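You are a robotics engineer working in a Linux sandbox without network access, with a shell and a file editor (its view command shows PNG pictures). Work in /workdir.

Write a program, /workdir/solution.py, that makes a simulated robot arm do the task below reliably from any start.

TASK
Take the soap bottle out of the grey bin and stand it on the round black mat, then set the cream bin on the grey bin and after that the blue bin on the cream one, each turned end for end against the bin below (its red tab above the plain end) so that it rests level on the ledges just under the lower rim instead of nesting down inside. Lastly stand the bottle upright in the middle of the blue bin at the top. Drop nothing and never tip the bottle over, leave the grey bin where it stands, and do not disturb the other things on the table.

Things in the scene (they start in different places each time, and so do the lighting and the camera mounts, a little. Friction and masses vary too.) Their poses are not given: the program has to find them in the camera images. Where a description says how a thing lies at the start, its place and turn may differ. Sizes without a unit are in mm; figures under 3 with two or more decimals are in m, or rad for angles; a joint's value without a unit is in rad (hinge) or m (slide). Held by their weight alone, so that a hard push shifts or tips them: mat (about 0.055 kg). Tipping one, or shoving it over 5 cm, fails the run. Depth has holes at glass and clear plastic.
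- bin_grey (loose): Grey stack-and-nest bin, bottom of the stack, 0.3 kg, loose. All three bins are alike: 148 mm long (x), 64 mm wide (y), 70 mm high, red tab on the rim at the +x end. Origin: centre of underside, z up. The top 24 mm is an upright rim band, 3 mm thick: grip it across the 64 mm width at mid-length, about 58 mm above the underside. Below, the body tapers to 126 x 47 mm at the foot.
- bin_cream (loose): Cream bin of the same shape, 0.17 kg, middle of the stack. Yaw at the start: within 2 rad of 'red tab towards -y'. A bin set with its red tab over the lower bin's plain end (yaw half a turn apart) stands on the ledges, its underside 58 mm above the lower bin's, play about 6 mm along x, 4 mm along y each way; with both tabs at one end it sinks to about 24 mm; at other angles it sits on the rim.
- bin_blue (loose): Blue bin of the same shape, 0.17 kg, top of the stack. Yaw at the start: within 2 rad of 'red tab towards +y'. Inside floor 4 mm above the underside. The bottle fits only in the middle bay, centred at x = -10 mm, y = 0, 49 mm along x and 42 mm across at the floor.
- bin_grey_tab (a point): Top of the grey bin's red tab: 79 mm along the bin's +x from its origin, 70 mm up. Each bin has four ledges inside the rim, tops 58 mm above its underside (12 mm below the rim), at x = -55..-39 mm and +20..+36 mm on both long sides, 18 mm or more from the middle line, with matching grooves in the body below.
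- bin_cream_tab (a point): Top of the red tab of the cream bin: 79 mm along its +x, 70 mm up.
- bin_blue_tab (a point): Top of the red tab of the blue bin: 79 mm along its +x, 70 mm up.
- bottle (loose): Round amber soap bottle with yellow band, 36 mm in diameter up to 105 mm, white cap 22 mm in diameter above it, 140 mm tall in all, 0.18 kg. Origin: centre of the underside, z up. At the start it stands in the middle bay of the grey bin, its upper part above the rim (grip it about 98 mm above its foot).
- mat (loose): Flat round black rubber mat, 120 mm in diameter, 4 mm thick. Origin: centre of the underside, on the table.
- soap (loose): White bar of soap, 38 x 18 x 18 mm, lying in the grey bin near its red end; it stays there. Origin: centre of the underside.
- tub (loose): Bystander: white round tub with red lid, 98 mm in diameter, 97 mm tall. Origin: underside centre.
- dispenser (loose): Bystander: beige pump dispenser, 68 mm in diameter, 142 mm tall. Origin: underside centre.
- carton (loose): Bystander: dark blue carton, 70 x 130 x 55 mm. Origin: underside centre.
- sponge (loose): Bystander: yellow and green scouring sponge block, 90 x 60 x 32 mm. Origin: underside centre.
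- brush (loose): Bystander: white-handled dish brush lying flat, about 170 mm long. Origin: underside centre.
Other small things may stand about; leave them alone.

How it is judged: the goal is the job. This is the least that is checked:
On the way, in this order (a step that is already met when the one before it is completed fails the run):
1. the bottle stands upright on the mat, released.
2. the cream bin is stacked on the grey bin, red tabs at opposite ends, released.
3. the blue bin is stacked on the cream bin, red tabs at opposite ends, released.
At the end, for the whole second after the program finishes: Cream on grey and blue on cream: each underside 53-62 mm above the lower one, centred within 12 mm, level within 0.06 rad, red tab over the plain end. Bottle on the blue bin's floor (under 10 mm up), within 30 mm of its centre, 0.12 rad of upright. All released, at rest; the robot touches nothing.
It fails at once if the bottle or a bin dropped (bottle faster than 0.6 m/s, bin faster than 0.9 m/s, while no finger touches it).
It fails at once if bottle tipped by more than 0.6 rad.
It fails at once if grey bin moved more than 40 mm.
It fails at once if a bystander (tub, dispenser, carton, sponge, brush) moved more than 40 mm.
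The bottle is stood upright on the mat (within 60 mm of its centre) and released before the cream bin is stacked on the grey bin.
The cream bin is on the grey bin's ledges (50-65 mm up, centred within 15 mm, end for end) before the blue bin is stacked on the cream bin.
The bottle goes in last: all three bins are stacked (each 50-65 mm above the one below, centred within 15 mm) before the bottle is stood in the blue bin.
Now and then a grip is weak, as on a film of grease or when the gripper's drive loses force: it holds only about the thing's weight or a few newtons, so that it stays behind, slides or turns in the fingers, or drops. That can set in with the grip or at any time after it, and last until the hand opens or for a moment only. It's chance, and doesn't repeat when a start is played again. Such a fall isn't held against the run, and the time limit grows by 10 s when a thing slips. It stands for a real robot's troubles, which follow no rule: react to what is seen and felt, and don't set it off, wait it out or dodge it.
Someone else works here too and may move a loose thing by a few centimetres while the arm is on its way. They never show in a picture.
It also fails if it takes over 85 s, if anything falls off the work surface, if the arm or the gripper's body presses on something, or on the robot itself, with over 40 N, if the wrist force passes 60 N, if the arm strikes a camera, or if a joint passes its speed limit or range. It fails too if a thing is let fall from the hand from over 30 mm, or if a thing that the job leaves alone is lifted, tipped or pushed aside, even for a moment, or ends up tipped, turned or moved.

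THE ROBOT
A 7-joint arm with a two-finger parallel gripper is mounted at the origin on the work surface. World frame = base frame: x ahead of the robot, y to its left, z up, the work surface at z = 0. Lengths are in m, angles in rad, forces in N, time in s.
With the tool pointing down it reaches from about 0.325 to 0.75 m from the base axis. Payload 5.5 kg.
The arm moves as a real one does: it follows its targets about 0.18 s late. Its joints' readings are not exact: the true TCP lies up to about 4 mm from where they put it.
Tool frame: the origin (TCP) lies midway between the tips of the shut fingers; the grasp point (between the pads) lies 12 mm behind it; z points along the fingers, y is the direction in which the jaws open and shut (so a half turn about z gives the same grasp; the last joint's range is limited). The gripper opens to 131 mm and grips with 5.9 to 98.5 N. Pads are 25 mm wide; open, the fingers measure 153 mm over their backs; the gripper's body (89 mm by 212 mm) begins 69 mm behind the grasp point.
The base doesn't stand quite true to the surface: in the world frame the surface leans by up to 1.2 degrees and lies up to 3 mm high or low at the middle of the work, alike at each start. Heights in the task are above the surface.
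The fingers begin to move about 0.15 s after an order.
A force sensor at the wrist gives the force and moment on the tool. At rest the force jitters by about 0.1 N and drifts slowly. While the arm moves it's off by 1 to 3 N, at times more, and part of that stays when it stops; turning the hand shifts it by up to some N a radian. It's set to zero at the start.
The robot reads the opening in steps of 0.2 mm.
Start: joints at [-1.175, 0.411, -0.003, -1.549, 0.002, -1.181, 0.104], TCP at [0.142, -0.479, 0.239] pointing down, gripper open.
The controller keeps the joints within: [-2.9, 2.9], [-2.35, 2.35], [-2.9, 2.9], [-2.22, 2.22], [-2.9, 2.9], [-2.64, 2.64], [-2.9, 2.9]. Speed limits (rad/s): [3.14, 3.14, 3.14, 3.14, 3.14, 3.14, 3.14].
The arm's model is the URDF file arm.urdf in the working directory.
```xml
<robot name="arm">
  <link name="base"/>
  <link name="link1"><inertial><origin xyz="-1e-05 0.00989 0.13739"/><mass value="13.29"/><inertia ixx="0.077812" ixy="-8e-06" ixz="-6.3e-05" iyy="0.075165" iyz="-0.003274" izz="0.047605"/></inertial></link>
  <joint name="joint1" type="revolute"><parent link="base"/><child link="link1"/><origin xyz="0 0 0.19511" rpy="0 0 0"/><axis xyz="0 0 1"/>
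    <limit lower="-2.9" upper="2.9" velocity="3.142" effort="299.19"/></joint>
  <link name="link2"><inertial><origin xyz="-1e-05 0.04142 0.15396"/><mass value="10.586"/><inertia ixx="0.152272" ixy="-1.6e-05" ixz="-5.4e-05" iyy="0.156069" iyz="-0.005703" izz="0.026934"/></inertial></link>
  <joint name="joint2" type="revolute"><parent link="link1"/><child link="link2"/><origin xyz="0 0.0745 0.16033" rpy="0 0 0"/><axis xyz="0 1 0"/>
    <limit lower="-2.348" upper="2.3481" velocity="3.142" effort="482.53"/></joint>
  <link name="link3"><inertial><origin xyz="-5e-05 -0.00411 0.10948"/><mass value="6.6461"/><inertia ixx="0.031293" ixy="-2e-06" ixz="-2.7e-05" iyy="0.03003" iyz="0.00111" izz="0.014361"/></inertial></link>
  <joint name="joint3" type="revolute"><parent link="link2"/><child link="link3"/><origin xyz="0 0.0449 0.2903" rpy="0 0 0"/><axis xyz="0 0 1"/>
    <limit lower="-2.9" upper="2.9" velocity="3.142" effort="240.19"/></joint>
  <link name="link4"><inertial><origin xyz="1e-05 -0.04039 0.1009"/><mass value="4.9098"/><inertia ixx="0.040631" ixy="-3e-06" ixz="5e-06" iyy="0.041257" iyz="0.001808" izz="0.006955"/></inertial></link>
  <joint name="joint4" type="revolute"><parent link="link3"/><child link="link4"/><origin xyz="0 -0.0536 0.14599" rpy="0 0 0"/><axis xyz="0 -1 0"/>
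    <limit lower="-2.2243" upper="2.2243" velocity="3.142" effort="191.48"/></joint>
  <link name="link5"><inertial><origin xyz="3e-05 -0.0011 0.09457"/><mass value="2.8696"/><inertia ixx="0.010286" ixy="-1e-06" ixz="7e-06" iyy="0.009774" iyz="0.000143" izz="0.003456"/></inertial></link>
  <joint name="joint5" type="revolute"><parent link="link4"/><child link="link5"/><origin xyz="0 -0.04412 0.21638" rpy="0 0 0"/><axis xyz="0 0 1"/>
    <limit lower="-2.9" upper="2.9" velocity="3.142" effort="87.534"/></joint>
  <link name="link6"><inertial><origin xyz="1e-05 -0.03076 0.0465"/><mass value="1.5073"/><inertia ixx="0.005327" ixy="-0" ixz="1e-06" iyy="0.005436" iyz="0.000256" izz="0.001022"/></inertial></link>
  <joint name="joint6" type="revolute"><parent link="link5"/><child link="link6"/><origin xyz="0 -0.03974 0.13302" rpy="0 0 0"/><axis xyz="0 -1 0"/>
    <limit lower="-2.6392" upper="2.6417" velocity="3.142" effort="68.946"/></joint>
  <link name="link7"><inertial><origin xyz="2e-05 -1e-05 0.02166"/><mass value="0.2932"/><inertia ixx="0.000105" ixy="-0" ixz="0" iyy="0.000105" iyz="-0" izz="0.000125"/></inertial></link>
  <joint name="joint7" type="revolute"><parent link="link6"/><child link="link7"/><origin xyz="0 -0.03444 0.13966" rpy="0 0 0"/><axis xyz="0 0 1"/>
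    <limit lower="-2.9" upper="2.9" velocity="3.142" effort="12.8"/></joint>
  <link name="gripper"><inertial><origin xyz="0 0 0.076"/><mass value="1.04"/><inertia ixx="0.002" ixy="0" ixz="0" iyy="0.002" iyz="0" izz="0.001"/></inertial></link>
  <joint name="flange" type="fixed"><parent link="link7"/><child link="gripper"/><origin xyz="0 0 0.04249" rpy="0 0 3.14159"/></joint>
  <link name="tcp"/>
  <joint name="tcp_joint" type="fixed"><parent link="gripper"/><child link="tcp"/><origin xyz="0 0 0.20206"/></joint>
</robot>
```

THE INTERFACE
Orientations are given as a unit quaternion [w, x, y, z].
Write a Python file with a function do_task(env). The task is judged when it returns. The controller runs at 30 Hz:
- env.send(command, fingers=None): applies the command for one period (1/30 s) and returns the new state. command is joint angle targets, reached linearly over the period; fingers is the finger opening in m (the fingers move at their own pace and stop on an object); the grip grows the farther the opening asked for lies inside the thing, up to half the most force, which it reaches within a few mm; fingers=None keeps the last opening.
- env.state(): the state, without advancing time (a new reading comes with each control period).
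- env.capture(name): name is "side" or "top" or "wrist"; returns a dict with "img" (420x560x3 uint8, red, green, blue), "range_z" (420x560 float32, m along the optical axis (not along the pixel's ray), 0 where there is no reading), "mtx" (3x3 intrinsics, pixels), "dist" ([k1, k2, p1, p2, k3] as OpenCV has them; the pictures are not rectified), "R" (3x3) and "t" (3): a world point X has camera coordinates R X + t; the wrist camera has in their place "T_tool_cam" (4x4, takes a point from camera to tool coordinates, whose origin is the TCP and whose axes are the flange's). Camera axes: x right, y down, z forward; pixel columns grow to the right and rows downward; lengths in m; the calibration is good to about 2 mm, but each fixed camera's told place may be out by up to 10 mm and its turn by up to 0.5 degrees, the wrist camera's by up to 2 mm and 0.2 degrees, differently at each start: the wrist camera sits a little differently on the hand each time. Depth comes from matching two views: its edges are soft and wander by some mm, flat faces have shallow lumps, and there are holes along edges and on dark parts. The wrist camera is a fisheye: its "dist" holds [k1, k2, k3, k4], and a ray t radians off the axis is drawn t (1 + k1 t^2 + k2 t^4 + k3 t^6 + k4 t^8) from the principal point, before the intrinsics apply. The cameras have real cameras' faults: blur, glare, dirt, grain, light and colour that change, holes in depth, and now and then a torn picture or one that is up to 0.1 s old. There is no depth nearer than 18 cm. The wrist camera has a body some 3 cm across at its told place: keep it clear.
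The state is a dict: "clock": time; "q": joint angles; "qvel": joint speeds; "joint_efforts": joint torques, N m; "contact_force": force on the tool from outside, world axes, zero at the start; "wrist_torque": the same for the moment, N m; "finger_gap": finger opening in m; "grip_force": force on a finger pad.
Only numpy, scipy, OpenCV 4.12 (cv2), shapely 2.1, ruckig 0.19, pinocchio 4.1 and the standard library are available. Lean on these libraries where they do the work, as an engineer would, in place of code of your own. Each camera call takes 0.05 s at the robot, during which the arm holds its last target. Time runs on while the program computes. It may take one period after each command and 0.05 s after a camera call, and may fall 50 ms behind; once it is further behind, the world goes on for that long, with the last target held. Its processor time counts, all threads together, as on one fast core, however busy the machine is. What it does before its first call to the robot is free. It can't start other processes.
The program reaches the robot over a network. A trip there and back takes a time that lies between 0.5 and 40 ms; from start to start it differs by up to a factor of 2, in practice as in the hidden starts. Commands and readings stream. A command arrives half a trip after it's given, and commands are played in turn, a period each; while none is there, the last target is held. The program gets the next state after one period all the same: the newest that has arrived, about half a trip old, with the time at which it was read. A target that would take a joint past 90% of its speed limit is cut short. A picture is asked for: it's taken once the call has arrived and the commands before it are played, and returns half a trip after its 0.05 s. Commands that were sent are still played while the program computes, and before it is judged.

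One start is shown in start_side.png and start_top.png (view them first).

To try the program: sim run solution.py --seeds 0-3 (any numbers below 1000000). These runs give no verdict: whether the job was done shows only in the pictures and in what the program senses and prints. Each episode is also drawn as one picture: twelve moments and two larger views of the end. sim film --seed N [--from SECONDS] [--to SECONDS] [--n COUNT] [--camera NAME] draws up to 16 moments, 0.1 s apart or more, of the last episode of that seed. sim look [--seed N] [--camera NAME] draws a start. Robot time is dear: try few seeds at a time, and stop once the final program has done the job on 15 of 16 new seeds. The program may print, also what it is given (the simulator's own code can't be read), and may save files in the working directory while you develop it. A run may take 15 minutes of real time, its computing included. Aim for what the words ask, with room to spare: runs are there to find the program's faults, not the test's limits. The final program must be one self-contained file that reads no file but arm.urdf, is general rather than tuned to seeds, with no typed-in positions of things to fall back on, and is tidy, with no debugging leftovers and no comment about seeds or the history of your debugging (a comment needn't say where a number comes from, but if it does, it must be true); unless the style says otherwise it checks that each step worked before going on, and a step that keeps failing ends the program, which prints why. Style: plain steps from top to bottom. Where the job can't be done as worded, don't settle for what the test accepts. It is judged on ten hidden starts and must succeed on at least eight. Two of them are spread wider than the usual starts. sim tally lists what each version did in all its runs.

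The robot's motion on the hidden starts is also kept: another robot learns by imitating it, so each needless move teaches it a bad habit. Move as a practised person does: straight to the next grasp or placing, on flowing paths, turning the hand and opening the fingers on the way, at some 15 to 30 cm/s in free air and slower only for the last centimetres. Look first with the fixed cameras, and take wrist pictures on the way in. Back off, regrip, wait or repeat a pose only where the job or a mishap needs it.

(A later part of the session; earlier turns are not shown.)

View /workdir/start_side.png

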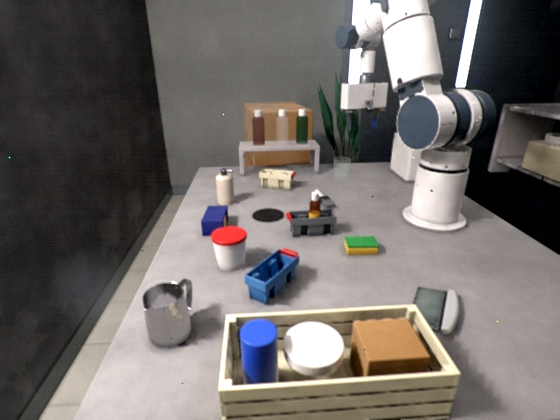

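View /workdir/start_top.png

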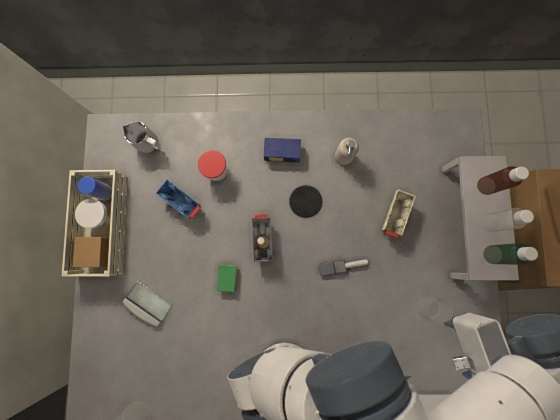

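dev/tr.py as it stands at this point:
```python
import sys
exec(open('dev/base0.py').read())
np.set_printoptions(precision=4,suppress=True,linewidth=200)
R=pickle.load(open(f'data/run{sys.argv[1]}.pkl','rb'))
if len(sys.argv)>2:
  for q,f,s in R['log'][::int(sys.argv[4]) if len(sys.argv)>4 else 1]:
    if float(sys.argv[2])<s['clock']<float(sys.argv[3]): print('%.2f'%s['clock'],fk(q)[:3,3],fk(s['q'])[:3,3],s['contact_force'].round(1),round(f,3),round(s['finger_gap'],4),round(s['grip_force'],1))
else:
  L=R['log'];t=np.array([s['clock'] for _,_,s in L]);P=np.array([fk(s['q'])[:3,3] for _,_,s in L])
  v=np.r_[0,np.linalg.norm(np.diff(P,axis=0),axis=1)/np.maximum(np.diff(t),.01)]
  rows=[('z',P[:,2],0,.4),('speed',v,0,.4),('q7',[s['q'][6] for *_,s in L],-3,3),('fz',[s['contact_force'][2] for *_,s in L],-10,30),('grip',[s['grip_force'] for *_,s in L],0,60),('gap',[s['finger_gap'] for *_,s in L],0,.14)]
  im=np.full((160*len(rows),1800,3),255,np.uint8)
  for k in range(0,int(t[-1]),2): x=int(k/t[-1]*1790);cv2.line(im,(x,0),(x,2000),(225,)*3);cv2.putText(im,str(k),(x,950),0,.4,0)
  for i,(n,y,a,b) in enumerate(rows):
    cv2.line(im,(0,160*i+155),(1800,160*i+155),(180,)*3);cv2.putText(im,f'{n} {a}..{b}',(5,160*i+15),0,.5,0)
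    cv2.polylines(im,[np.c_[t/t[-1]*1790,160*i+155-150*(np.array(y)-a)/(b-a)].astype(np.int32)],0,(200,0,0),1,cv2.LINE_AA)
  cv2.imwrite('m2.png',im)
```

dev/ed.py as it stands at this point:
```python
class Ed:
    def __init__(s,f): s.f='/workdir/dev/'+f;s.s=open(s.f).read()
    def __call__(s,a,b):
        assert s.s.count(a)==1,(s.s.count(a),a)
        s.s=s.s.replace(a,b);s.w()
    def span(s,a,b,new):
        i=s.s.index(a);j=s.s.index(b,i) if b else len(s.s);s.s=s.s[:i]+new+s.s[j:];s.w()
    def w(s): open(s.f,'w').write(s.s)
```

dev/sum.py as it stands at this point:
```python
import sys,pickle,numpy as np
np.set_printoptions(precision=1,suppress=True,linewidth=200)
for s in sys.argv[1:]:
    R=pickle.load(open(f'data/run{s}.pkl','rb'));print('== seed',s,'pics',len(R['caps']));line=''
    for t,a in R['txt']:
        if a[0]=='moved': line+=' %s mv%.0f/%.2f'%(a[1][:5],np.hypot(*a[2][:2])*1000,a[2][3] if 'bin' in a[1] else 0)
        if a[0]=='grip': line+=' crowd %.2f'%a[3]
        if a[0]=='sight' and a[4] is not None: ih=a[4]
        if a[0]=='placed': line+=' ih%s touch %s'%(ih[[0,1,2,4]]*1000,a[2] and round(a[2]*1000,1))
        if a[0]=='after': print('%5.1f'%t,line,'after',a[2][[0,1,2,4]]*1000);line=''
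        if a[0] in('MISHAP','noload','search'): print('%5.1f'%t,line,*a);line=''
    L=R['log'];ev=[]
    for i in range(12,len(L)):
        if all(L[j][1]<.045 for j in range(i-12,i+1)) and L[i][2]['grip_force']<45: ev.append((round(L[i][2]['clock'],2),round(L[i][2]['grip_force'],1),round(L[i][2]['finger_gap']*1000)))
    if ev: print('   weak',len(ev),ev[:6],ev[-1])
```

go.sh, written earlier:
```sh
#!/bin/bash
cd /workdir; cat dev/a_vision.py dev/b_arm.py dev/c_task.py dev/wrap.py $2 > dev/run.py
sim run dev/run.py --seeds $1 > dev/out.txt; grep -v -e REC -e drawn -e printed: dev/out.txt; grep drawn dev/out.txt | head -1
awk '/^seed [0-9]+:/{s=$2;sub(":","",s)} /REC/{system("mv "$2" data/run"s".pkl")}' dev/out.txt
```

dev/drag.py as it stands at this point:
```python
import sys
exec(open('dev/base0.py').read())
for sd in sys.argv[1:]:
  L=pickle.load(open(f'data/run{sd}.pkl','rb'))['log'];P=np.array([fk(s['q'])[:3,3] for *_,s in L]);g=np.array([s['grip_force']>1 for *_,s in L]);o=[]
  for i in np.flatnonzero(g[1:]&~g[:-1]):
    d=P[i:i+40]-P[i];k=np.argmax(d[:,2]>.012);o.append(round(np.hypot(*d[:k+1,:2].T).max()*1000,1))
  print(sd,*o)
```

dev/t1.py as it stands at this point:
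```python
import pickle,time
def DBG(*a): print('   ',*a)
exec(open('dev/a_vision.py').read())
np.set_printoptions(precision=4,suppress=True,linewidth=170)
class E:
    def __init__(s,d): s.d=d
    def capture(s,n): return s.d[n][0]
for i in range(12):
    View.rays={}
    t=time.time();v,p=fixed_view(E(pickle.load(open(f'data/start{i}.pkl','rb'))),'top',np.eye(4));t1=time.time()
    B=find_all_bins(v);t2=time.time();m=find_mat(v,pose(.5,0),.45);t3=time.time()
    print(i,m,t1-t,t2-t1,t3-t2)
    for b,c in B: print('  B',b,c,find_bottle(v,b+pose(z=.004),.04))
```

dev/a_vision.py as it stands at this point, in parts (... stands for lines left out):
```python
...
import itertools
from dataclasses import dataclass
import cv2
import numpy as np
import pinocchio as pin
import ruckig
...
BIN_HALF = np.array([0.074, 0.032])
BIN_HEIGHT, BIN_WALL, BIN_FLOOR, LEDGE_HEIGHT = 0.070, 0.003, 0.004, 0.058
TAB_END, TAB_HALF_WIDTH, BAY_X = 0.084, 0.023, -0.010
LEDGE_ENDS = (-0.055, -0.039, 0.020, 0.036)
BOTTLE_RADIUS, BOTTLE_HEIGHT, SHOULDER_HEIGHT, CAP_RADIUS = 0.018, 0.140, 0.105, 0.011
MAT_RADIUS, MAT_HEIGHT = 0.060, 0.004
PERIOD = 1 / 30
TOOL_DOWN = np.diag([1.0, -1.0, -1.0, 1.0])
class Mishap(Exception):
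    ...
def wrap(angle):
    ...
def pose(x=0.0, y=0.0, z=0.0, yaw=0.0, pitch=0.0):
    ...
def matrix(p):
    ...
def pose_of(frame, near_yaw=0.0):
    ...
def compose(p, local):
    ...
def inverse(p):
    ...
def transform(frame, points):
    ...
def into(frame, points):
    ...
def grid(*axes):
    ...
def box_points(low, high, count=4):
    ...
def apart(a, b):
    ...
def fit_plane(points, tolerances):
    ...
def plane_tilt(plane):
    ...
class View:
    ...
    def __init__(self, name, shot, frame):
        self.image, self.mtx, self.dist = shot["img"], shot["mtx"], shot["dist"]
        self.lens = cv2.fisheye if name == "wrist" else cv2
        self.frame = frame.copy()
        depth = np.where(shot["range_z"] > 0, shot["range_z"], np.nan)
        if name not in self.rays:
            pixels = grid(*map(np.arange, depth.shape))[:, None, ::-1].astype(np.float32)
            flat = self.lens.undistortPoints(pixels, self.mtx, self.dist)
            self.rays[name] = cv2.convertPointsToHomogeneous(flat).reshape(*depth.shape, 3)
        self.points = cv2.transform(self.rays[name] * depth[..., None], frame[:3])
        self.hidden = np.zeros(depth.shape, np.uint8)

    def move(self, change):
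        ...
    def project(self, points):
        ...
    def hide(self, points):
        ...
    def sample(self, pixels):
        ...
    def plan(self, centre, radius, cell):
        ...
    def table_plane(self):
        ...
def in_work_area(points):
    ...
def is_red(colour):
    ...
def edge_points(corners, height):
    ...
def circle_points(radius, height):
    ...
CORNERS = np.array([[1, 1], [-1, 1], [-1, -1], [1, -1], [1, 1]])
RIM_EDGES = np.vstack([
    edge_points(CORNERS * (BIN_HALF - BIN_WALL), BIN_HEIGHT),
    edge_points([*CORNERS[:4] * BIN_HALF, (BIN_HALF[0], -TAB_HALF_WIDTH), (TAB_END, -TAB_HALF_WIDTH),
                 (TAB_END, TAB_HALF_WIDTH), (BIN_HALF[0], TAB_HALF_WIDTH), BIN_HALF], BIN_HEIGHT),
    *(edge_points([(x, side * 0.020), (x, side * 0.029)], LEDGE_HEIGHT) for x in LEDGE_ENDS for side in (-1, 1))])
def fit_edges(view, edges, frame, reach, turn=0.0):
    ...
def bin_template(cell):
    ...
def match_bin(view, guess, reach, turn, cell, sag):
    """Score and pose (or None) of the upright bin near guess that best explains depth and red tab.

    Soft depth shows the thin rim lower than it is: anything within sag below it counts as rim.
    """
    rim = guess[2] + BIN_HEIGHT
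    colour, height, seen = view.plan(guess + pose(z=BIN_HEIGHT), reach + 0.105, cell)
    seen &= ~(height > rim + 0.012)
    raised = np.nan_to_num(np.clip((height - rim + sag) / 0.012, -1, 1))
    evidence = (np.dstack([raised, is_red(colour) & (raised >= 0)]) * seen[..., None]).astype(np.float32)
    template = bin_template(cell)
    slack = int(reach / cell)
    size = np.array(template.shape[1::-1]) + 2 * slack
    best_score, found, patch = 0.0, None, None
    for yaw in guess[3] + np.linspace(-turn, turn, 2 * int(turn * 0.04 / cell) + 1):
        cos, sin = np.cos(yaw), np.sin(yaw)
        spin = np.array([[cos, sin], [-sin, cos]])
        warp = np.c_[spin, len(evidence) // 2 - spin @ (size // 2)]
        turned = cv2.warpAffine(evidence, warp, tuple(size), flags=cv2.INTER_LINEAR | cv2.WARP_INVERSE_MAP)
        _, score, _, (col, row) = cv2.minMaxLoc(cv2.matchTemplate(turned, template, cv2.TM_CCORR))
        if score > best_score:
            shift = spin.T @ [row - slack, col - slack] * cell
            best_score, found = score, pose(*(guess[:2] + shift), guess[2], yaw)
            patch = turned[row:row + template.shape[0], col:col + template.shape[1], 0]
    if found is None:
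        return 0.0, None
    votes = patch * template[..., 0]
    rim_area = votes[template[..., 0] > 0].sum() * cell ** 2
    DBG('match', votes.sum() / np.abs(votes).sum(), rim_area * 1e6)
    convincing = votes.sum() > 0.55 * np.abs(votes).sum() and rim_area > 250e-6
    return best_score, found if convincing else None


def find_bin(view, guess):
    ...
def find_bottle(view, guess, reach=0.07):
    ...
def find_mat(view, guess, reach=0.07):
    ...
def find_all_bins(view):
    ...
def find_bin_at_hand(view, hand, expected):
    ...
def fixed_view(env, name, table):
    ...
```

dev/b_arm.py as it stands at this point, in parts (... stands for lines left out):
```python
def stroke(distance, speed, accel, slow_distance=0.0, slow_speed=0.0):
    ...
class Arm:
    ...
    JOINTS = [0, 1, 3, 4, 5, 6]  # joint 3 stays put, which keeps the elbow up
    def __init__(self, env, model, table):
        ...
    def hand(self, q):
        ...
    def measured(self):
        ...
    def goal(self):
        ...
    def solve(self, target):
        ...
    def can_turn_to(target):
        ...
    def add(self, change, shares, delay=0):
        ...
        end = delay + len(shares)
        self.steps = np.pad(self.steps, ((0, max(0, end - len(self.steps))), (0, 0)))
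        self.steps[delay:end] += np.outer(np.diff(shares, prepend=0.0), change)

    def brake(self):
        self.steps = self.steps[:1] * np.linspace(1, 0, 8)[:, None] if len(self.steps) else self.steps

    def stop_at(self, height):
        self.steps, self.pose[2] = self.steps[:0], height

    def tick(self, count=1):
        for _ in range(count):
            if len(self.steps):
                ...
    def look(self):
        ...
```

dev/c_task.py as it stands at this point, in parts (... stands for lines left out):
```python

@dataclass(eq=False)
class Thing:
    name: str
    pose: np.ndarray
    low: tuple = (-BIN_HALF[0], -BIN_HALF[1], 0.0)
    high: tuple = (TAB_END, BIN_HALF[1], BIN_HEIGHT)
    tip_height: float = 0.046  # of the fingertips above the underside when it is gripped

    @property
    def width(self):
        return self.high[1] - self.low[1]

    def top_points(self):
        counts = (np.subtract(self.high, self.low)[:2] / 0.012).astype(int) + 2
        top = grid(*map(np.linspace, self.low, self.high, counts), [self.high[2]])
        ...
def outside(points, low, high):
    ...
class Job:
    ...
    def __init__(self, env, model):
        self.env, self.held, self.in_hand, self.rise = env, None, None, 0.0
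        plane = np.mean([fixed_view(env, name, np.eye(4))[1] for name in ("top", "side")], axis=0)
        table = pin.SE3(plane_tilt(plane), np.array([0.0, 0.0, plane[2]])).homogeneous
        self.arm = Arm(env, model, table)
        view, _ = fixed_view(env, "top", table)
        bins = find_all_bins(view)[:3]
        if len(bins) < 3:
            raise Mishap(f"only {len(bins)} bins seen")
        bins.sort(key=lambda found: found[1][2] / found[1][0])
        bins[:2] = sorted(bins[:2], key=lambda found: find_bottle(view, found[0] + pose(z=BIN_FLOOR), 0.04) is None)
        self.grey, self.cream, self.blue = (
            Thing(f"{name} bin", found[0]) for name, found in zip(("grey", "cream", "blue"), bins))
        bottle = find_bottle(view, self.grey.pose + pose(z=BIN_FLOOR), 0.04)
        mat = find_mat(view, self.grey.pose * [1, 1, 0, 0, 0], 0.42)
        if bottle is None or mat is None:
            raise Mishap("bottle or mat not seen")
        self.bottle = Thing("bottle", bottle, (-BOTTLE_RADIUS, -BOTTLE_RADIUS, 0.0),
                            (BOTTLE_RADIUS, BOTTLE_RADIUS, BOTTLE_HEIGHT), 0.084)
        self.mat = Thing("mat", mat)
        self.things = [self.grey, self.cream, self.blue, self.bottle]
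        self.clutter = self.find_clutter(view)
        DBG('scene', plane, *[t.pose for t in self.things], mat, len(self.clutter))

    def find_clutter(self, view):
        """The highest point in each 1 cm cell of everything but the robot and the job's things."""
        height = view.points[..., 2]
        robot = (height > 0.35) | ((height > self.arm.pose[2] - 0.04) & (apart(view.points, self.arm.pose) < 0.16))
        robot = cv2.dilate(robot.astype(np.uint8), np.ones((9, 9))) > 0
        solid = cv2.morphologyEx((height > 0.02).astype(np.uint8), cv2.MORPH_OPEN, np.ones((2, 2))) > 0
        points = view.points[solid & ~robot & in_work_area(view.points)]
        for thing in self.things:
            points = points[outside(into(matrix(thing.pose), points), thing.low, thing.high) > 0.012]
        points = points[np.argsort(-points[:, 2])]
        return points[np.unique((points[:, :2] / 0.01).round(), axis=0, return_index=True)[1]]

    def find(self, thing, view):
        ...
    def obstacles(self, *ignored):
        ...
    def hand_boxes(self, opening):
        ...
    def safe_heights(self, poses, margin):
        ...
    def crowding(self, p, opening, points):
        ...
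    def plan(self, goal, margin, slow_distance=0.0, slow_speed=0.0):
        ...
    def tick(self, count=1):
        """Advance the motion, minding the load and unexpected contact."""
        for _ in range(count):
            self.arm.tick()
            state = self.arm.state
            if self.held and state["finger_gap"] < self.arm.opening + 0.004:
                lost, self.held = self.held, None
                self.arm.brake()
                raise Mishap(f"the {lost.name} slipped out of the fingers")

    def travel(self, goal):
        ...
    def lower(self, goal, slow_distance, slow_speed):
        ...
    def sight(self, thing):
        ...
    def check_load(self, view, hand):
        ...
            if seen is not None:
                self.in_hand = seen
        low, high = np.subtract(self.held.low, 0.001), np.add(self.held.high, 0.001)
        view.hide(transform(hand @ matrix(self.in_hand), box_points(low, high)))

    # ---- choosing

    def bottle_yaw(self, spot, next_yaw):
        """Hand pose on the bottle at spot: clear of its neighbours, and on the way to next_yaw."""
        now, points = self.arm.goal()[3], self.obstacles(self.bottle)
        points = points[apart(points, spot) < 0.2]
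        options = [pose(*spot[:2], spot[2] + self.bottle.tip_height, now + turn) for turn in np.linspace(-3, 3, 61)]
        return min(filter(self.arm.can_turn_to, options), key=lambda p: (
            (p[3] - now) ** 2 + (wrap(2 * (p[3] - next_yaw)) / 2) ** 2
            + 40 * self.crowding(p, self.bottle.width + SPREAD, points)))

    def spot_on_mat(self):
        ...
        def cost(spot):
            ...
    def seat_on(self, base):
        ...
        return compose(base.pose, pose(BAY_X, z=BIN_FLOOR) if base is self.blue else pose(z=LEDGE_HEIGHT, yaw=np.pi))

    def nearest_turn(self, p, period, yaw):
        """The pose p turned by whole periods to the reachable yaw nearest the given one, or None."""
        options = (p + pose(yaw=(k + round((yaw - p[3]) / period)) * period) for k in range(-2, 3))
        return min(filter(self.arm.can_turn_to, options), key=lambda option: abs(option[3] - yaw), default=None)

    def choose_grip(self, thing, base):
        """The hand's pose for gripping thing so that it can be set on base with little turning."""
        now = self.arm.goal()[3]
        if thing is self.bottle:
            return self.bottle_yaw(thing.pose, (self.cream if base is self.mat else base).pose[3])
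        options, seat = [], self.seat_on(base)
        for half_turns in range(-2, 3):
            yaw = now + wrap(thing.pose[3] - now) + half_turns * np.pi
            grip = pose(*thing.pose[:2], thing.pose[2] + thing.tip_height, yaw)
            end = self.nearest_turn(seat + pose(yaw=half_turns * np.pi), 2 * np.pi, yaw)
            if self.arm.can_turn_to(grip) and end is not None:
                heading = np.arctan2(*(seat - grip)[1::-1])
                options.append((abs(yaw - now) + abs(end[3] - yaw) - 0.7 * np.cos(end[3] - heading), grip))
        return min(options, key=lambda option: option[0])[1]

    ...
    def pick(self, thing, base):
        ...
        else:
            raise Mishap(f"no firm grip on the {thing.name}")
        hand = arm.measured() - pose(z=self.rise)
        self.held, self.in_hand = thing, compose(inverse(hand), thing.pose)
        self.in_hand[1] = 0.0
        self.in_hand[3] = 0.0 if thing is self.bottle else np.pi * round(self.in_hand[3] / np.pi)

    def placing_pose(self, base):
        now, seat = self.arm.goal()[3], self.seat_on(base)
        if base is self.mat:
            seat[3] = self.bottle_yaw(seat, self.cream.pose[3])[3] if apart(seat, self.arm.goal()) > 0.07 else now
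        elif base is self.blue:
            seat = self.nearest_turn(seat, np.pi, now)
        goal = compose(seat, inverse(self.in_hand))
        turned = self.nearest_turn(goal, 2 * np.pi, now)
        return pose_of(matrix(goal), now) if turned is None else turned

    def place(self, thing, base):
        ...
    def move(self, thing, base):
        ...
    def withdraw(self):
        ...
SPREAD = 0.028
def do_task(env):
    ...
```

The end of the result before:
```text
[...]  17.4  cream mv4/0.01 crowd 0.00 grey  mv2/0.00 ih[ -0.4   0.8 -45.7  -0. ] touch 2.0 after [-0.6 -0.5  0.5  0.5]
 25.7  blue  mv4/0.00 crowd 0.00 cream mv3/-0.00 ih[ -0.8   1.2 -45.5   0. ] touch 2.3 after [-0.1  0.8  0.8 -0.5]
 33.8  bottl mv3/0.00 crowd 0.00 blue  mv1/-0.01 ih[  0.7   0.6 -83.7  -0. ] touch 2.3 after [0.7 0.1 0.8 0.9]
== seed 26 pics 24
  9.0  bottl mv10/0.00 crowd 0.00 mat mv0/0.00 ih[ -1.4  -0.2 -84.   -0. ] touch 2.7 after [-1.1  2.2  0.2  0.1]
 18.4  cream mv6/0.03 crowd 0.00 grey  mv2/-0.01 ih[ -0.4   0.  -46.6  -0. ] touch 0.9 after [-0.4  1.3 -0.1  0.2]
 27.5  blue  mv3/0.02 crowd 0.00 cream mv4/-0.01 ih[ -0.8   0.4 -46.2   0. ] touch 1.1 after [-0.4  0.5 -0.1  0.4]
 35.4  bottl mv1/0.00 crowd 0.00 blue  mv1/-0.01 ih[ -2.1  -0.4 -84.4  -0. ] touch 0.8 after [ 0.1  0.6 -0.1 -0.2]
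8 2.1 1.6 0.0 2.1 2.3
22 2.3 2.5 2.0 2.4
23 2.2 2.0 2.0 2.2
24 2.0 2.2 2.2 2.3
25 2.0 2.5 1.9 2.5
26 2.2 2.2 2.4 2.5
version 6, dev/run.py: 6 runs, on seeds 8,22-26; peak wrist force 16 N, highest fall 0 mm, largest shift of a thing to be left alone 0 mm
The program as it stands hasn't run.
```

```bash
cd /workdir; python3 dev/tr.py 8; cat > dev/t6.py <<'E'
import sys,pickle
def DBG(*a,**k):pass
for f in('a_vision','b_arm','c_task'):exec(open(f'dev/{f}.py').read())
np.set_printoptions(precision=3,suppress=True,linewidth=200)
class E:
    def __init__(s,R): s.R=R;s.i=-1
    def capture(s,n): s.i+=1;return s.R['caps'][s.i][1]
    def state(s): return s.R['caps'][0][2]
O=[]
for sd in sys.argv[1:]:
    R=pickle.load(open(f'data/run{sd}.pkl','rb'));View.rays={};j=Job(E(R),pin.buildModelFromUrdf('arm.urdf'))
    for b in(j.cream,j.blue):
        L=into(matrix(b.pose+pose(z=.046)),j.obstacles(b))
        for n,(lo,hi) in zip(('fing','body','cam'),j.hand_boxes(.092)):
            P=L[L[:,2]>lo[2]-.008];d=outside(P,lo,hi)
            if len(d) and d.min()<.016: print(sd,b.name,n,round(d.min(),3),P[np.argsort(d)[:3]].round(3).tolist())
    O.append(cv2.resize(R['caps'][0][1]['img'][100:340,50:480,::-1],None,fx=2,fy=2))
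cv2.imwrite('m.png',np.vstack(O[-3:]))
E
python3 dev/t6.py {2..7} {9..22} 25 26 8 23 24; sim film --seed 23 --from 12.5 --to 14.5 --n 4 --camera side
```

View /workdir/m.png

View /workdir/m2.png

```text
3 blue bin body 0.004 [[0.048, -0.107, 0.074], [0.041, -0.118, 0.073], [0.058, -0.11, 0.075]]
11 cream bin fing 0.012 [[-0.013, 0.07, 0.05], [-0.01, 0.072, 0.047], [-0.024, 0.069, 0.049]]
8 cream bin body 0.0 [[-0.035, -0.101, 0.098], [-0.025, -0.107, 0.098], [-0.042, -0.112, 0.098]]
8 blue bin fing 0.014 [[-0.027, 0.046, -0.007], [-0.038, 0.167, 0.096], [-0.055, 0.165, 0.091]]
23 cream bin fing 0.0 [[-0.012, -0.044, -0.005], [-0.005, -0.045, -0.004], [0.018, -0.05, -0.007]]
24 blue bin fing 0.001 [[0.014, -0.045, -0.002], [-0.014, -0.083, 0.046], [-0.032, -0.076, 0.054]]
picture: /workdir/pics/part_0_23.png
```

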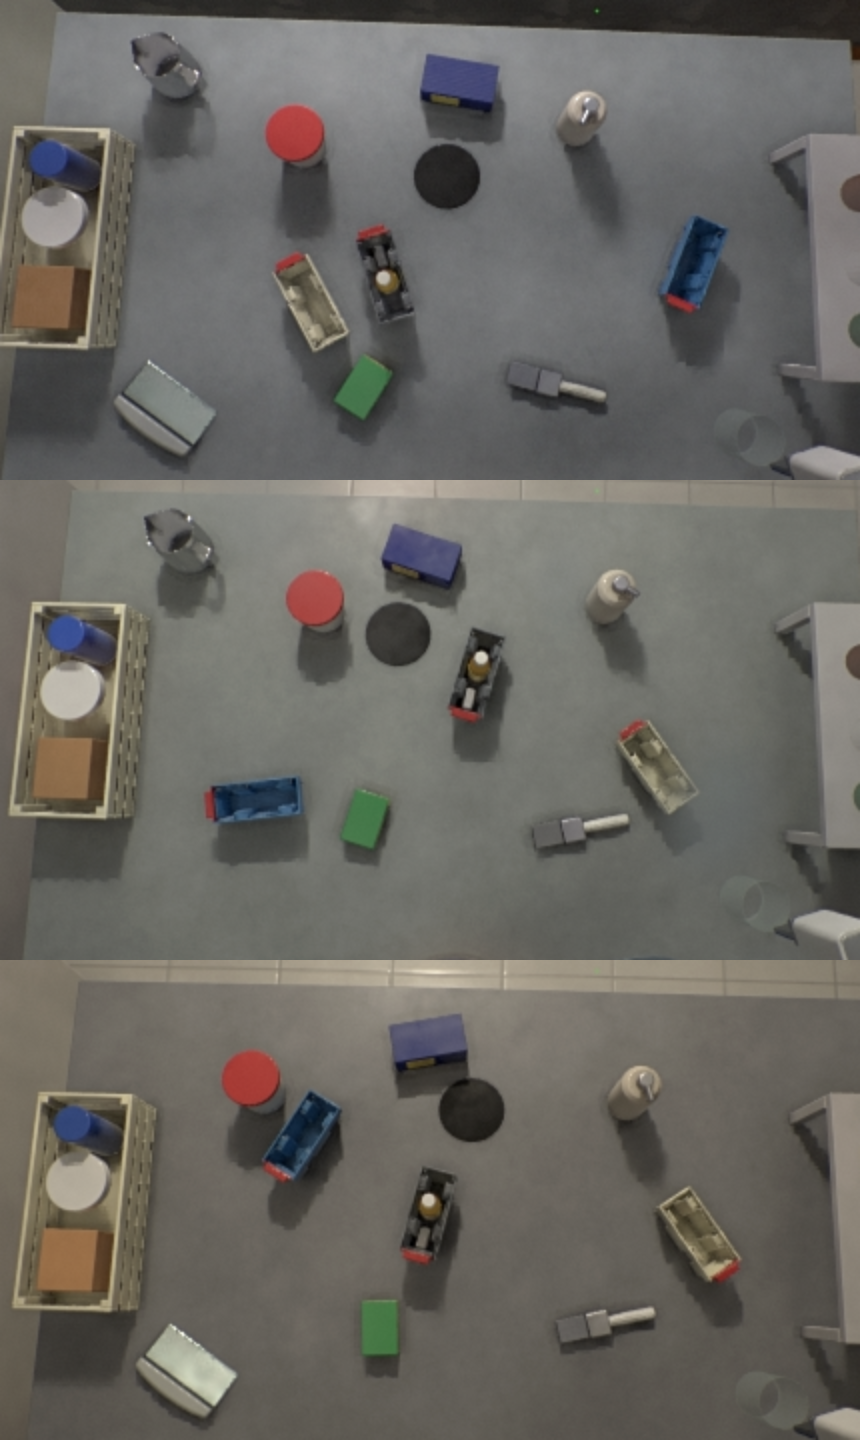

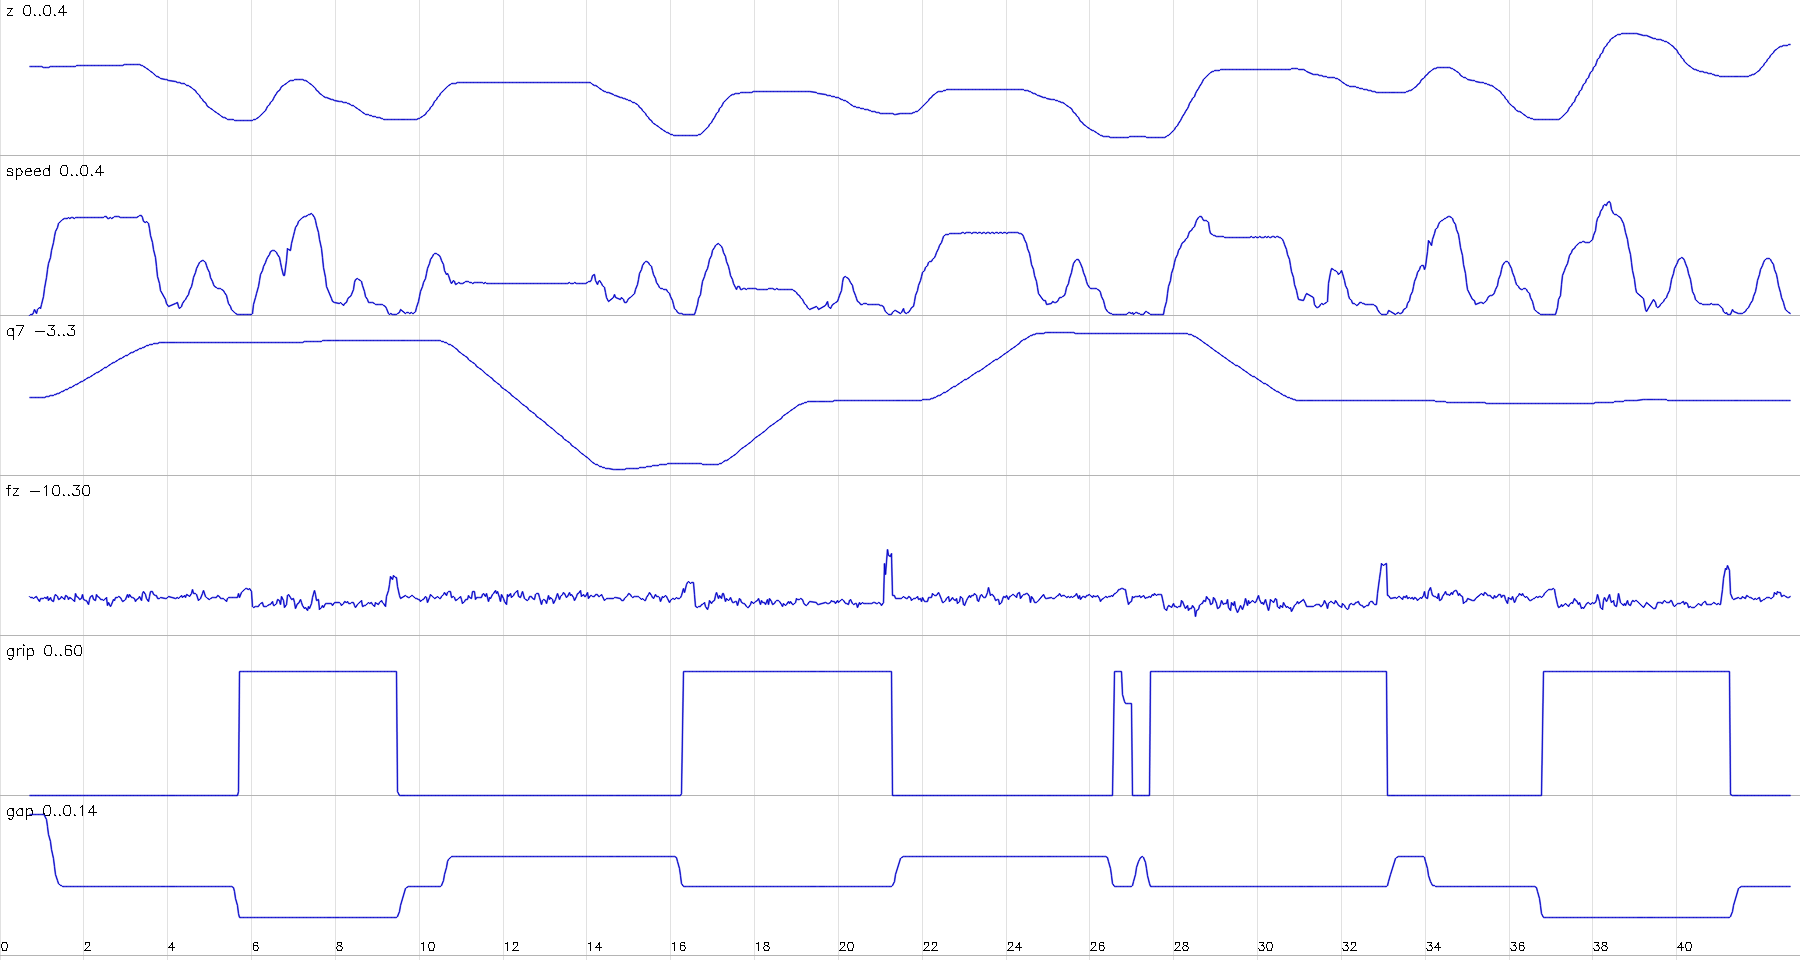

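```bash
cd /workdir; PYTHONPATH=dev python3 - <<'E'
from ed import Ed
R=Ed('a_vision.py')
R('''        if name not in self.rays:
''','''        lens = (self.mtx.tobytes(), self.dist.tobytes())
        if lens not in self.rays:
''')
R("self.rays[name] = cv2","self.rays[lens] = cv2");R("self.rays[name] *","self.rays[lens] *")
R=Ed('b_arm.py')
R('''    def stop_at(''','''    def level_off(self):
        """Give up the rest of a descent, but finish the move across."""
        self.steps[:, 2] = 0.0
        self.steps = self.steps[self.steps.any(axis=1)]

    def stop_at(''')
R=Ed('c_task.py')
R('''when it is gripped
''','''when it is gripped
    squeeze: float = 0.052  # opening asked for to grip it
''')
R.span("        view, _ = fixed_view(env","    def find_clutter",'''        for _ in range(TRIES):
            if self.survey(fixed_view(env, "top", table)[0]):
                return
        raise Mishap("the top camera does not show the three bins and the mat")

    def survey(self, view):
        """Read the layout from the top view. Returns whether everything was found."""
        bins = find_all_bins(view)[:3]
        if len(bins) < 3:
            return False
        *others, blue = sorted(bins, key=lambda found: found[1][2] / found[1][0])
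        grey, cream = sorted(others, key=lambda found: (
            find_bottle(view, found[0] + pose(z=BIN_FLOOR), 0.04) is None, found[1].sum()))
        self.grey = Thing("grey bin", grey[0])
        self.cream = Thing("cream bin", cream[0])
        self.blue = Thing("blue bin", blue[0])
        self.bottle = Thing("bottle", compose(self.grey.pose, pose(BAY_X, z=BIN_FLOOR)),
                            (-BOTTLE_RADIUS, -BOTTLE_RADIUS, 0.0), (BOTTLE_RADIUS, BOTTLE_RADIUS, BOTTLE_HEIGHT),
                            tip_height=0.084, squeeze=0.012)
        self.mat = Thing("mat", find_mat(view, pose(*self.grey.pose[:2]), 0.42))
        self.things = [self.grey, self.cream, self.blue, self.bottle]
        self.clutter = self.find_clutter(view)
        return self.mat.pose is not None

''')
R('''            points = points[outside(into(matrix(thing.pose), points), thing.low, thing.high) > 0.012]
''','''            local = into(matrix(thing.pose), points)
            points = points[(outside(local, thing.low, thing.high) > 0.022) | (local[:, 2] > thing.high[2] + 0.015)]
''')
R('''                self.held = None
                arm.brake()
''','''                self.held, arm.opening = None, load.width + SPREAD
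                arm.brake()
''')
R('''                arm.brake()
                raise Slip(f"the {self''','''                arm.level_off()
                raise Slip(f"the {self''')
R('''set_fingers(thing.width - 0.024,
                                lambda''','''set_fingers(thing.squeeze, lambda''')
R("                    self.tick(len(self.arm.steps))\n                    self.measure_load(*self.arm.look()[:2])\n","                    remeasure = True\n")
R("        over_base = False\n        for _ in range(TRIES + 2):\n            try:\n","""        over_base = remeasure = False
        for _ in range(TRIES + 2):
            try:
                if remeasure:
                    self.tick(max(len(self.arm.steps), LAG))
                    self.measure_load(*self.arm.look()[:2])
                    remeasure = False
""")
R('''                if any(apart(found, other) < (0.01 if thing is self.mat else 0.002) for other in seen):
                    DBG('moved', thing.name, found - thing.pose)
                    thing.pose, self.rise = found, rise
                    return view
                seen.append(found)
''','''                for other, other_rise in reversed(seen):
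                    if apart(found, other) < tolerance and abs(found[3] - other[3]) < 0.03:
                        DBG('moved', thing.name, found - thing.pose)
                        thing.pose = found
                        self.rise = max(rise, other_rise)  # a stale picture puts the table too low
                        return view
                seen.append((found, rise))
''')
R("        seen = []\n","        seen, tolerance = [], 0.01 if thing is self.mat else 0.002\n")
R('''                found = match_bin(view, guess, 0.12, np.pi, 0.003, 0.024)[1]
''','''                found = find_stray_bin(view, guess)
''')
R('''            (p[3] - now) ** 2 + (wrap(2 * (p[3] - next_yaw)) / 2) ** 2
            + 40''','''            (p[3] - now) ** 2 + (p[3] - next_yaw) ** 2 + 40''')
R.span("    def choose_grip","    def placing_pose",'''    def bin_grips(self, thing, seat, from_yaw):
        """(Cost in turning, hand pose, yaw at the seat) for each way to take a bin to its seat."""
        for half_turns in range(-3, 4):
            yaw = from_yaw + wrap(thing.pose[3] - from_yaw) + half_turns * np.pi
            grip = pose(*thing.pose[:2], thing.pose[2] + thing.tip_height, yaw)
            end = self.nearest_turn(seat + pose(yaw=half_turns * np.pi), 2 * np.pi, yaw)
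            if abs(self.arm.twist(grip)) <= np.pi and end is not None:
                camera_ahead = np.cos(end[3] - np.arctan2(seat[1] - grip[1], seat[0] - grip[0]))
                strain = max(0.0, abs(self.arm.twist(grip)) - 2.65)
                yield abs(yaw - from_yaw) + abs(end[3] - yaw) - 0.7 * camera_ahead + 8 * strain, grip, end[3]

    def choose_grip(self, thing, base):
        """The hand's pose for gripping thing that needs least turning, now and in the next step."""
        def cost(option):
            if thing is self.blue:
                return option[0]
            return option[0] + min(later[0] for later in self.bin_grips(self.blue, self.grey.pose, option[2]))

        now = self.arm.goal()[3]
        if thing is self.bottle:
            return self.bottle_grip(thing.pose, self.choose_grip(self.cream, self.grey)[3] if base is self.mat else now)
        return min(self.bin_grips(thing, self.seat_on(base), now), key=cost)[1]

''')
R("self.bottle_yaw(seat, self.cream.pose[3] if apart(seat, now) > 0.07 else now[3])[3]","self.bottle_grip(seat, now[3])[3]")
R.s=R.s.replace('bottle_yaw','bottle_grip');R.w()
R=Ed('a_vision.py')
R('''def find_bottle_at_hand''','''def find_stray_bin(view, guess):
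    """Pose of an upright bin at any yaw around guess, with its height taken from its floor, or None."""
    _, rough = match_bin(view, guess, 0.12, np.pi, 0.003, 0.030)
    if rough is None or guess[2] == 0:
        return rough
    exact = find_bin_at_hand(view, matrix(rough), pose())
    return rough if exact is None else rough + pose(z=exact[2])


def find_bottle_at_hand''')
R("height > rim + 0.012)","height > rim + 0.020)")
R=Ed('c_task.py')
R('''            self.search(base, [base.pose[2]])
''','''            level = base.pose[2]
            self.search(base, [level])
            base.pose[2] = level
''')
E
cat > dev/inj1.py <<'E'

# believed poses are knocked off, as if someone had moved each thing
_rng=np.random.default_rng()
def _knock(t,yaw):
    a=_rng.uniform(0,7);d=pose(.035*np.cos(a),.035*np.sin(a),0,yaw*_rng.uniform(-1,1));t.pose=t.pose+d
_pick,_place=Job.pick,Job.place
def _p1(s,t,b): _knock(t,.25);_pick(s,t,b)
def _p2(s,t,b): _knock(b,.2);_place(s,t,b)
Job.pick,Job.place=_p1,_p2
E
cat > dev/inj2.py <<'E'

# the fingers are opened behind the program's back
_rng=np.random.default_rng();_J={'todo':{},'n':0}
_place=Job.place
def _p2(s,t,b):
    k=(t.name,b.name)
    if k not in _J['todo']:
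        _J['todo'][k]=_rng.choice(['lift','seat'] if t.name=='bottle' else ['mid','seat']);print('inject',k,_J['todo'][k])
    _J.update(job=s,k=k,b=b);_place(s,t,b)
Job.place=_p2
_send=_Env.send
def _s(e,q,f=None):
    s=_J.get('job')
    if s and s.held:
        m=_J['todo'][_J['k']];p=s.arm.measured();b=_J['b'];seat=b.pose[2]+(.004 if s.held.name=='bottle' else .058)
        if (m=='lift' and p[2]>s.grip[2]+.004) or (m=='mid' and apart(p,s.grip)>.01) or (m=='seat' and apart(p,b.pose)<.035 and p[2]-s.held.tip_height-seat<.034):
            _J['todo'][_J['k']]=None;_J['n']=5;_J['w']=s.held.width
    if _J['n']: _J['n']-=1;f=_J['w']+.001
    return _send(e,q,f)
_Env.send=_s
E
dev/go.sh 27-29 dev/inj1.py; python3 dev/sum.py 27 28 29; dev/go.sh 30-32 dev/inj2.py; python3 dev/sum.py 30 31 32; sim tally | tail -3
```

```text
seed 27: ran (39.13 s, 0.43 s of it while the program computed)
  peaks (forces smoothed over 0.04 s; joint_speed as a share of its limit): {'wrist_N': 17.53, 'joint_speed': 0.34}; upsets: ['mat was moved 32 mm at 3.1 s']
    Done: the bins are stacked and the bottle stands in the blue one.
seed 28: ran (46.0 s, 0.68 s of it while the program computed)
  peaks (forces smoothed over 0.04 s; joint_speed as a share of its limit): {'wrist_N': 13.48, 'joint_speed': 0.62}
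    Slip: the grip on the cream bin gave way.
    Trying again: the cream bin touched down too high.
    Done: the bins are stacked and the bottle stands in the blue one.
seed 29: ran (41.63 s, 0.49 s of it while the program computed)
  peaks (forces smoothed over 0.04 s; joint_speed as a share of its limit): {'wrist_N': 3.8, 'joint_speed': 0.46}
    Slip: the grip on the cream bin gave way.
    Slip: the grip on the blue bin gave way.
    Done: the bins are stacked and the bottle stands in the blue one.
3 run
seed 27 drawn, picture: /workdir/pics/film_46_27.png
== seed 27 pics 24
  8.9  bottl mv36/0.00 crowd 0.00 mat mv36/0.00 ih[ -0.   -1.3 -82.8  -0. ] touch 2.2 after [-0.   1.2  1.4 -0.2]
 17.8  cream mv31/-0.09 crowd 0.00 grey  mv37/-0.06 ih[  0.4  -1.9 -46.1   0. ] touch 1.3 after [ 0.4  0.6  0.2 -0.7]
 28.1  blue  mv36/-0.14 crowd 0.00 cream mv37/0.15 ih[ -1.5  -2.3 -46.1  -0. ] touch 1.0 after [-0.3  0.1  0.5  0. ]
 36.5  bottl mv35/0.00 crowd 0.00 blue  mv34/-0.16 ih[ -0.3  -1.6 -83.   -0. ] touch 3.2 after [ 0.4 -0.4  1.7  0.3]
== seed 28 pics 36
  9.6  bottl mv26/0.00 crowd 0.00 mat mv34/0.00 ih[ -1.8  -0.5 -83.8  -0. ] touch 1.3 after [-0.2  1.5  0.6 -0.4]
 14.6  cream mv39/0.19 crowd 0.00 MISHAP the grip on the cream bin gave way
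 20.1  grey  mv37/0.02 ih[  0.4   0.8 -45.8  -0. ] touch 12.6 after [-0.7 -0.9 11.1 -0.1]
 20.3  after [ 0.9 -0.8  9.4 -2. ]
 20.5  after [ 1.  -0.8 11.  -3. ]
 24.0  grey  mv5/0.09 ih[  0.    0.8 -45.8   0. ] touch 1.8 after [ 0.6 -0.4 -0.5 -0.9]
 31.5  blue  mv31/0.15 crowd 0.00 search 0.058 [0.6 0.2 0.1 0.4 0. ]
 34.6  cream mv2/-0.03 ih[ -1.6   0.8 -46.4  -0. ] touch 1.3 after [-0.5 -0.   0.3  0.3]
 43.3  bottl mv36/0.00 crowd 0.00 blue  mv32/-0.13 ih[  1.3  -0.5 -83.7  -0. ] touch 1.3 after [-0.3  0.4  0.6 -0.3]
== seed 29 pics 25
  9.7  bottl mv31/0.00 crowd 0.00 mat mv36/0.00 ih[  0.1  -0.5 -85.1  -0. ] touch 0.5 after [-0.6  1.4 -0.4  0.7]
 14.4  cream mv35/-0.15 crowd 0.00 MISHAP the grip on the cream bin gave way
 19.1  grey  mv35/0.14 ih[ -1.2   0.  -46.4  -0. ] touch 0.4 after [ 0.2  0.2 -0.1 -0. ]
 24.3  blue  mv30/-0.08 crowd 0.00 MISHAP the grip on the blue bin gave way
 30.4  cream mv33/0.11 ih[  0.4  -0.8 -46.3   0. ] touch None after [ 0.4  0.8 -0.1 -0.4]
 39.0  bottl mv35/0.00 crowd 0.00 blue  mv34/-0.16 ih[ -1.3   0.1 -84.9  -0. ] touch None after [ 0.  -0.4 -0.6  0.3]
seed 30: ran (25.24 s, 2.03 s of it while the program computed)
  peaks (forces smoothed over 0.04 s; joint_speed as a share of its limit): {'wrist_N': 6.05, 'joint_speed': 0.41}
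    inject ('bottle', 'mat') lift
    Trying again: the bottle stayed behind.
    Slip: the grip on the bottle gave way.
    inject ('cream bin', 'grey bin') mid
    Trying again: the cream bin slipped out of the fingers.
    Trying again: the cream bin is not to be seen standing upright.
    Trying again: the cream bin is not to be seen standing upright.
    Gave up: the cream bin is not to be seen standing upright.
seed 31: ran (52.06 s, 0.76 s of it while the program computed)
  peaks (forces smoothed over 0.04 s; joint_speed as a share of its limit): {'wrist_N': 13.87, 'joint_speed': 0.43}; upsets: ['mat was moved 18 mm at 4.5 s']
    inject ('bottle', 'mat') lift
    Trying again: the bottle stayed behind.
    inject ('cream bin', 'grey bin') seat
    Slip: the grip on the cream bin gave way.
    Slip: the grip on the cream bin gave way.
    Slip: the cream bin slid in the fingers.
    inject ('blue bin', 'cream bin') mid
    Trying again: the blue bin slipped out of the fingers.
    inject ('bottle', 'blue bin') lift
    Trying again: the bottle stayed behind.
    Done: the bins are stacked and the bottle stands in the blue one.
seed 32: ran (50.89 s, 0.88 s of it while the program computed)
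  peaks (forces smoothed over 0.04 s; joint_speed as a share of its limit): {'wrist_N': 11.16, 'joint_speed': 0.59}
    inject ('bottle', 'mat') lift
    Trying again: the bottle stayed behind.
    inject ('cream bin', 'grey bin') mid
    Trying again: the cream bin slipped out of the fingers.
    inject ('blue bin', 'cream bin') seat
    Slip: the blue bin slid in the fingers.
    inject ('bottle', 'blue bin') lift
    Trying again: the bottle stayed behind.
    Done: the bins are stacked and the bottle stands in the blue one.
3 run
seed 30 drawn, picture: /workdir/pics/film_49_30.png
== seed 30 pics 24
  6.0  bottl mv10/0.00 crowd 0.00 MISHAP the bottle stayed behind
  8.9  bottl mv1/0.00 crowd 0.00 MISHAP the grip on the bottle gave way
 13.4  mat mv0/0.00 ih[ -1.3  -0.3 -82.9  -0. ] touch 1.6 after [ 0.5  0.9  1.2 -0.4]
 18.6  cream mv3/0.03 crowd 0.00 MISHAP the cream bin slipped out of the fingers
 19.8  search 0.058 None
 20.1  search 0.0 None
 20.3  search 0.058 None
 20.5  search 0.0 None
 20.8  MISHAP the cream bin is not to be seen standing upright
 21.4  search 0.058 None
 21.6  search 0.0 None
 21.9  search 0.058 None
 22.1  search 0.0 None
 22.3  MISHAP the cream bin is not to be seen standing upright
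 23.0  search 0.058 None
 23.2  search 0.0 None
 23.4  search 0.058 None
 23.7  search 0.0 None
 23.9  MISHAP the cream bin is not to be seen standing upright
   weak 11 [(5.72, 4.5, 36), (5.75, 0.0, 36), (5.78, 0.0, 37), (5.82, 0.0, 37), (5.85, 0.0, 37), (5.88, 0.0, 35)] (8.89, 15.8, 36)
== seed 31 pics 34
  6.1  bottl mv3/0.00 crowd 0.00 MISHAP the bottle stayed behind
 12.9  bottl mv2/0.00 crowd 0.00 mat mv16/0.00 ih[ -4.7  -1.2 -83.9  -0. ] touch 1.3 after [ 1.8  1.8  0.6 -0.7]
 17.2  cream mv2/0.01 crowd 0.01 MISHAP the grip on the cream bin gave way
 18.1  MISHAP the grip on the cream bin gave way
 22.1  grey  mv4/0.01 MISHAP the cream bin slid in the fingers
 23.0  ih[ -1.6  -1.6 -45.8  -0. ] touch None after [ 0.1  1.   0.1 -0.7]
 28.2  blue  mv2/0.01 crowd 0.00 MISHAP the blue bin slipped out of the fingers
 29.4  search 0.116 None
 29.7  search 0.0 [ 0.5 -0.3  0.   0.1  0. ]
 37.8  blue  mv1/0.04 crowd 0.00 cream mv3/0.00 ih[  0.4  -1.9 -46.4   0. ] touch 0.9 after [ 0.4 -0.9  0.1 -0.2]
 42.4  bottl mv4/0.00 crowd 0.00 MISHAP the bottle stayed behind
 49.4  bottl mv2/0.00 crowd 0.00 blue  mv2/-0.01 ih[ -1.   -2.7 -84.2  -0. ] touch 1.3 after [-0.1 -0.1 -0.1  0.1]
   weak 22 [(5.83, 6.3, 36), (5.87, 0.0, 36), (5.9, 0.0, 37), (5.93, 0.0, 37), (5.97, 0.0, 37), (6.0, 0.0, 36)] (42.43, 0.0, 16)
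== seed 32 pics 32
  6.4  bottl mv14/0.00 crowd 0.00 MISHAP the bottle stayed behind
 12.8  bottl mv2/0.00 crowd 0.00 mat mv4/0.00 ih[  0.7  -0.8 -83.4  -0. ] touch 1.6 after [ 0.1 -0.1  0.2 -0. ]
 18.9  cream mv2/0.01 crowd 0.00 MISHAP the cream bin slipped out of the fingers
 20.1  search 0.058 None
 20.4  search 0.0 [0.4 0.2 0.  0.  0. ]
 28.3  cream mv2/0.01 crowd 0.00 grey  mv1/-0.01 ih[ -0.4  -0.4 -46.2  -0. ] touch 1.5 after [-0.   0.2  0.1 -0. ]
 35.9  blue  mv4/0.00 crowd 0.00 cream mv1/0.01 MISHAP the blue bin slid in the fingers
 36.9  ih[ -0.4  -0.4 -45.7  -0. ] touch None after [ 1.  -0.1  0.4 -1.4]
 41.2  bottl mv1/0.00 crowd 0.00 MISHAP the bottle stayed behind
 48.2  bottl mv1/0.00 crowd 0.00 blue  mv1/-0.01 ih[ -0.1  -0.2 -83.8  -0. ] touch 1.8 after [ 0.  -0.7  1.2 -0.1]
   weak 20 [(6.1, 4.2, 36), (6.13, 0.0, 36), (6.17, 0.0, 37), (6.2, 0.0, 37), (6.23, 0.0, 37), (6.27, 0.0, 35)] (41.16, 0.0, 15)
version 7, dev/run.py: 3 runs, on seeds 27-29; peak wrist force 18 N, highest fall 0 mm, largest shift of a thing to be left alone 1 mm
version 8, dev/run.py: 3 runs, on seeds 30-32; peak wrist force 14 N, highest fall 80 mm, largest shift of a thing to be left alone 1 mm
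The program as it stands hasn't run.
```

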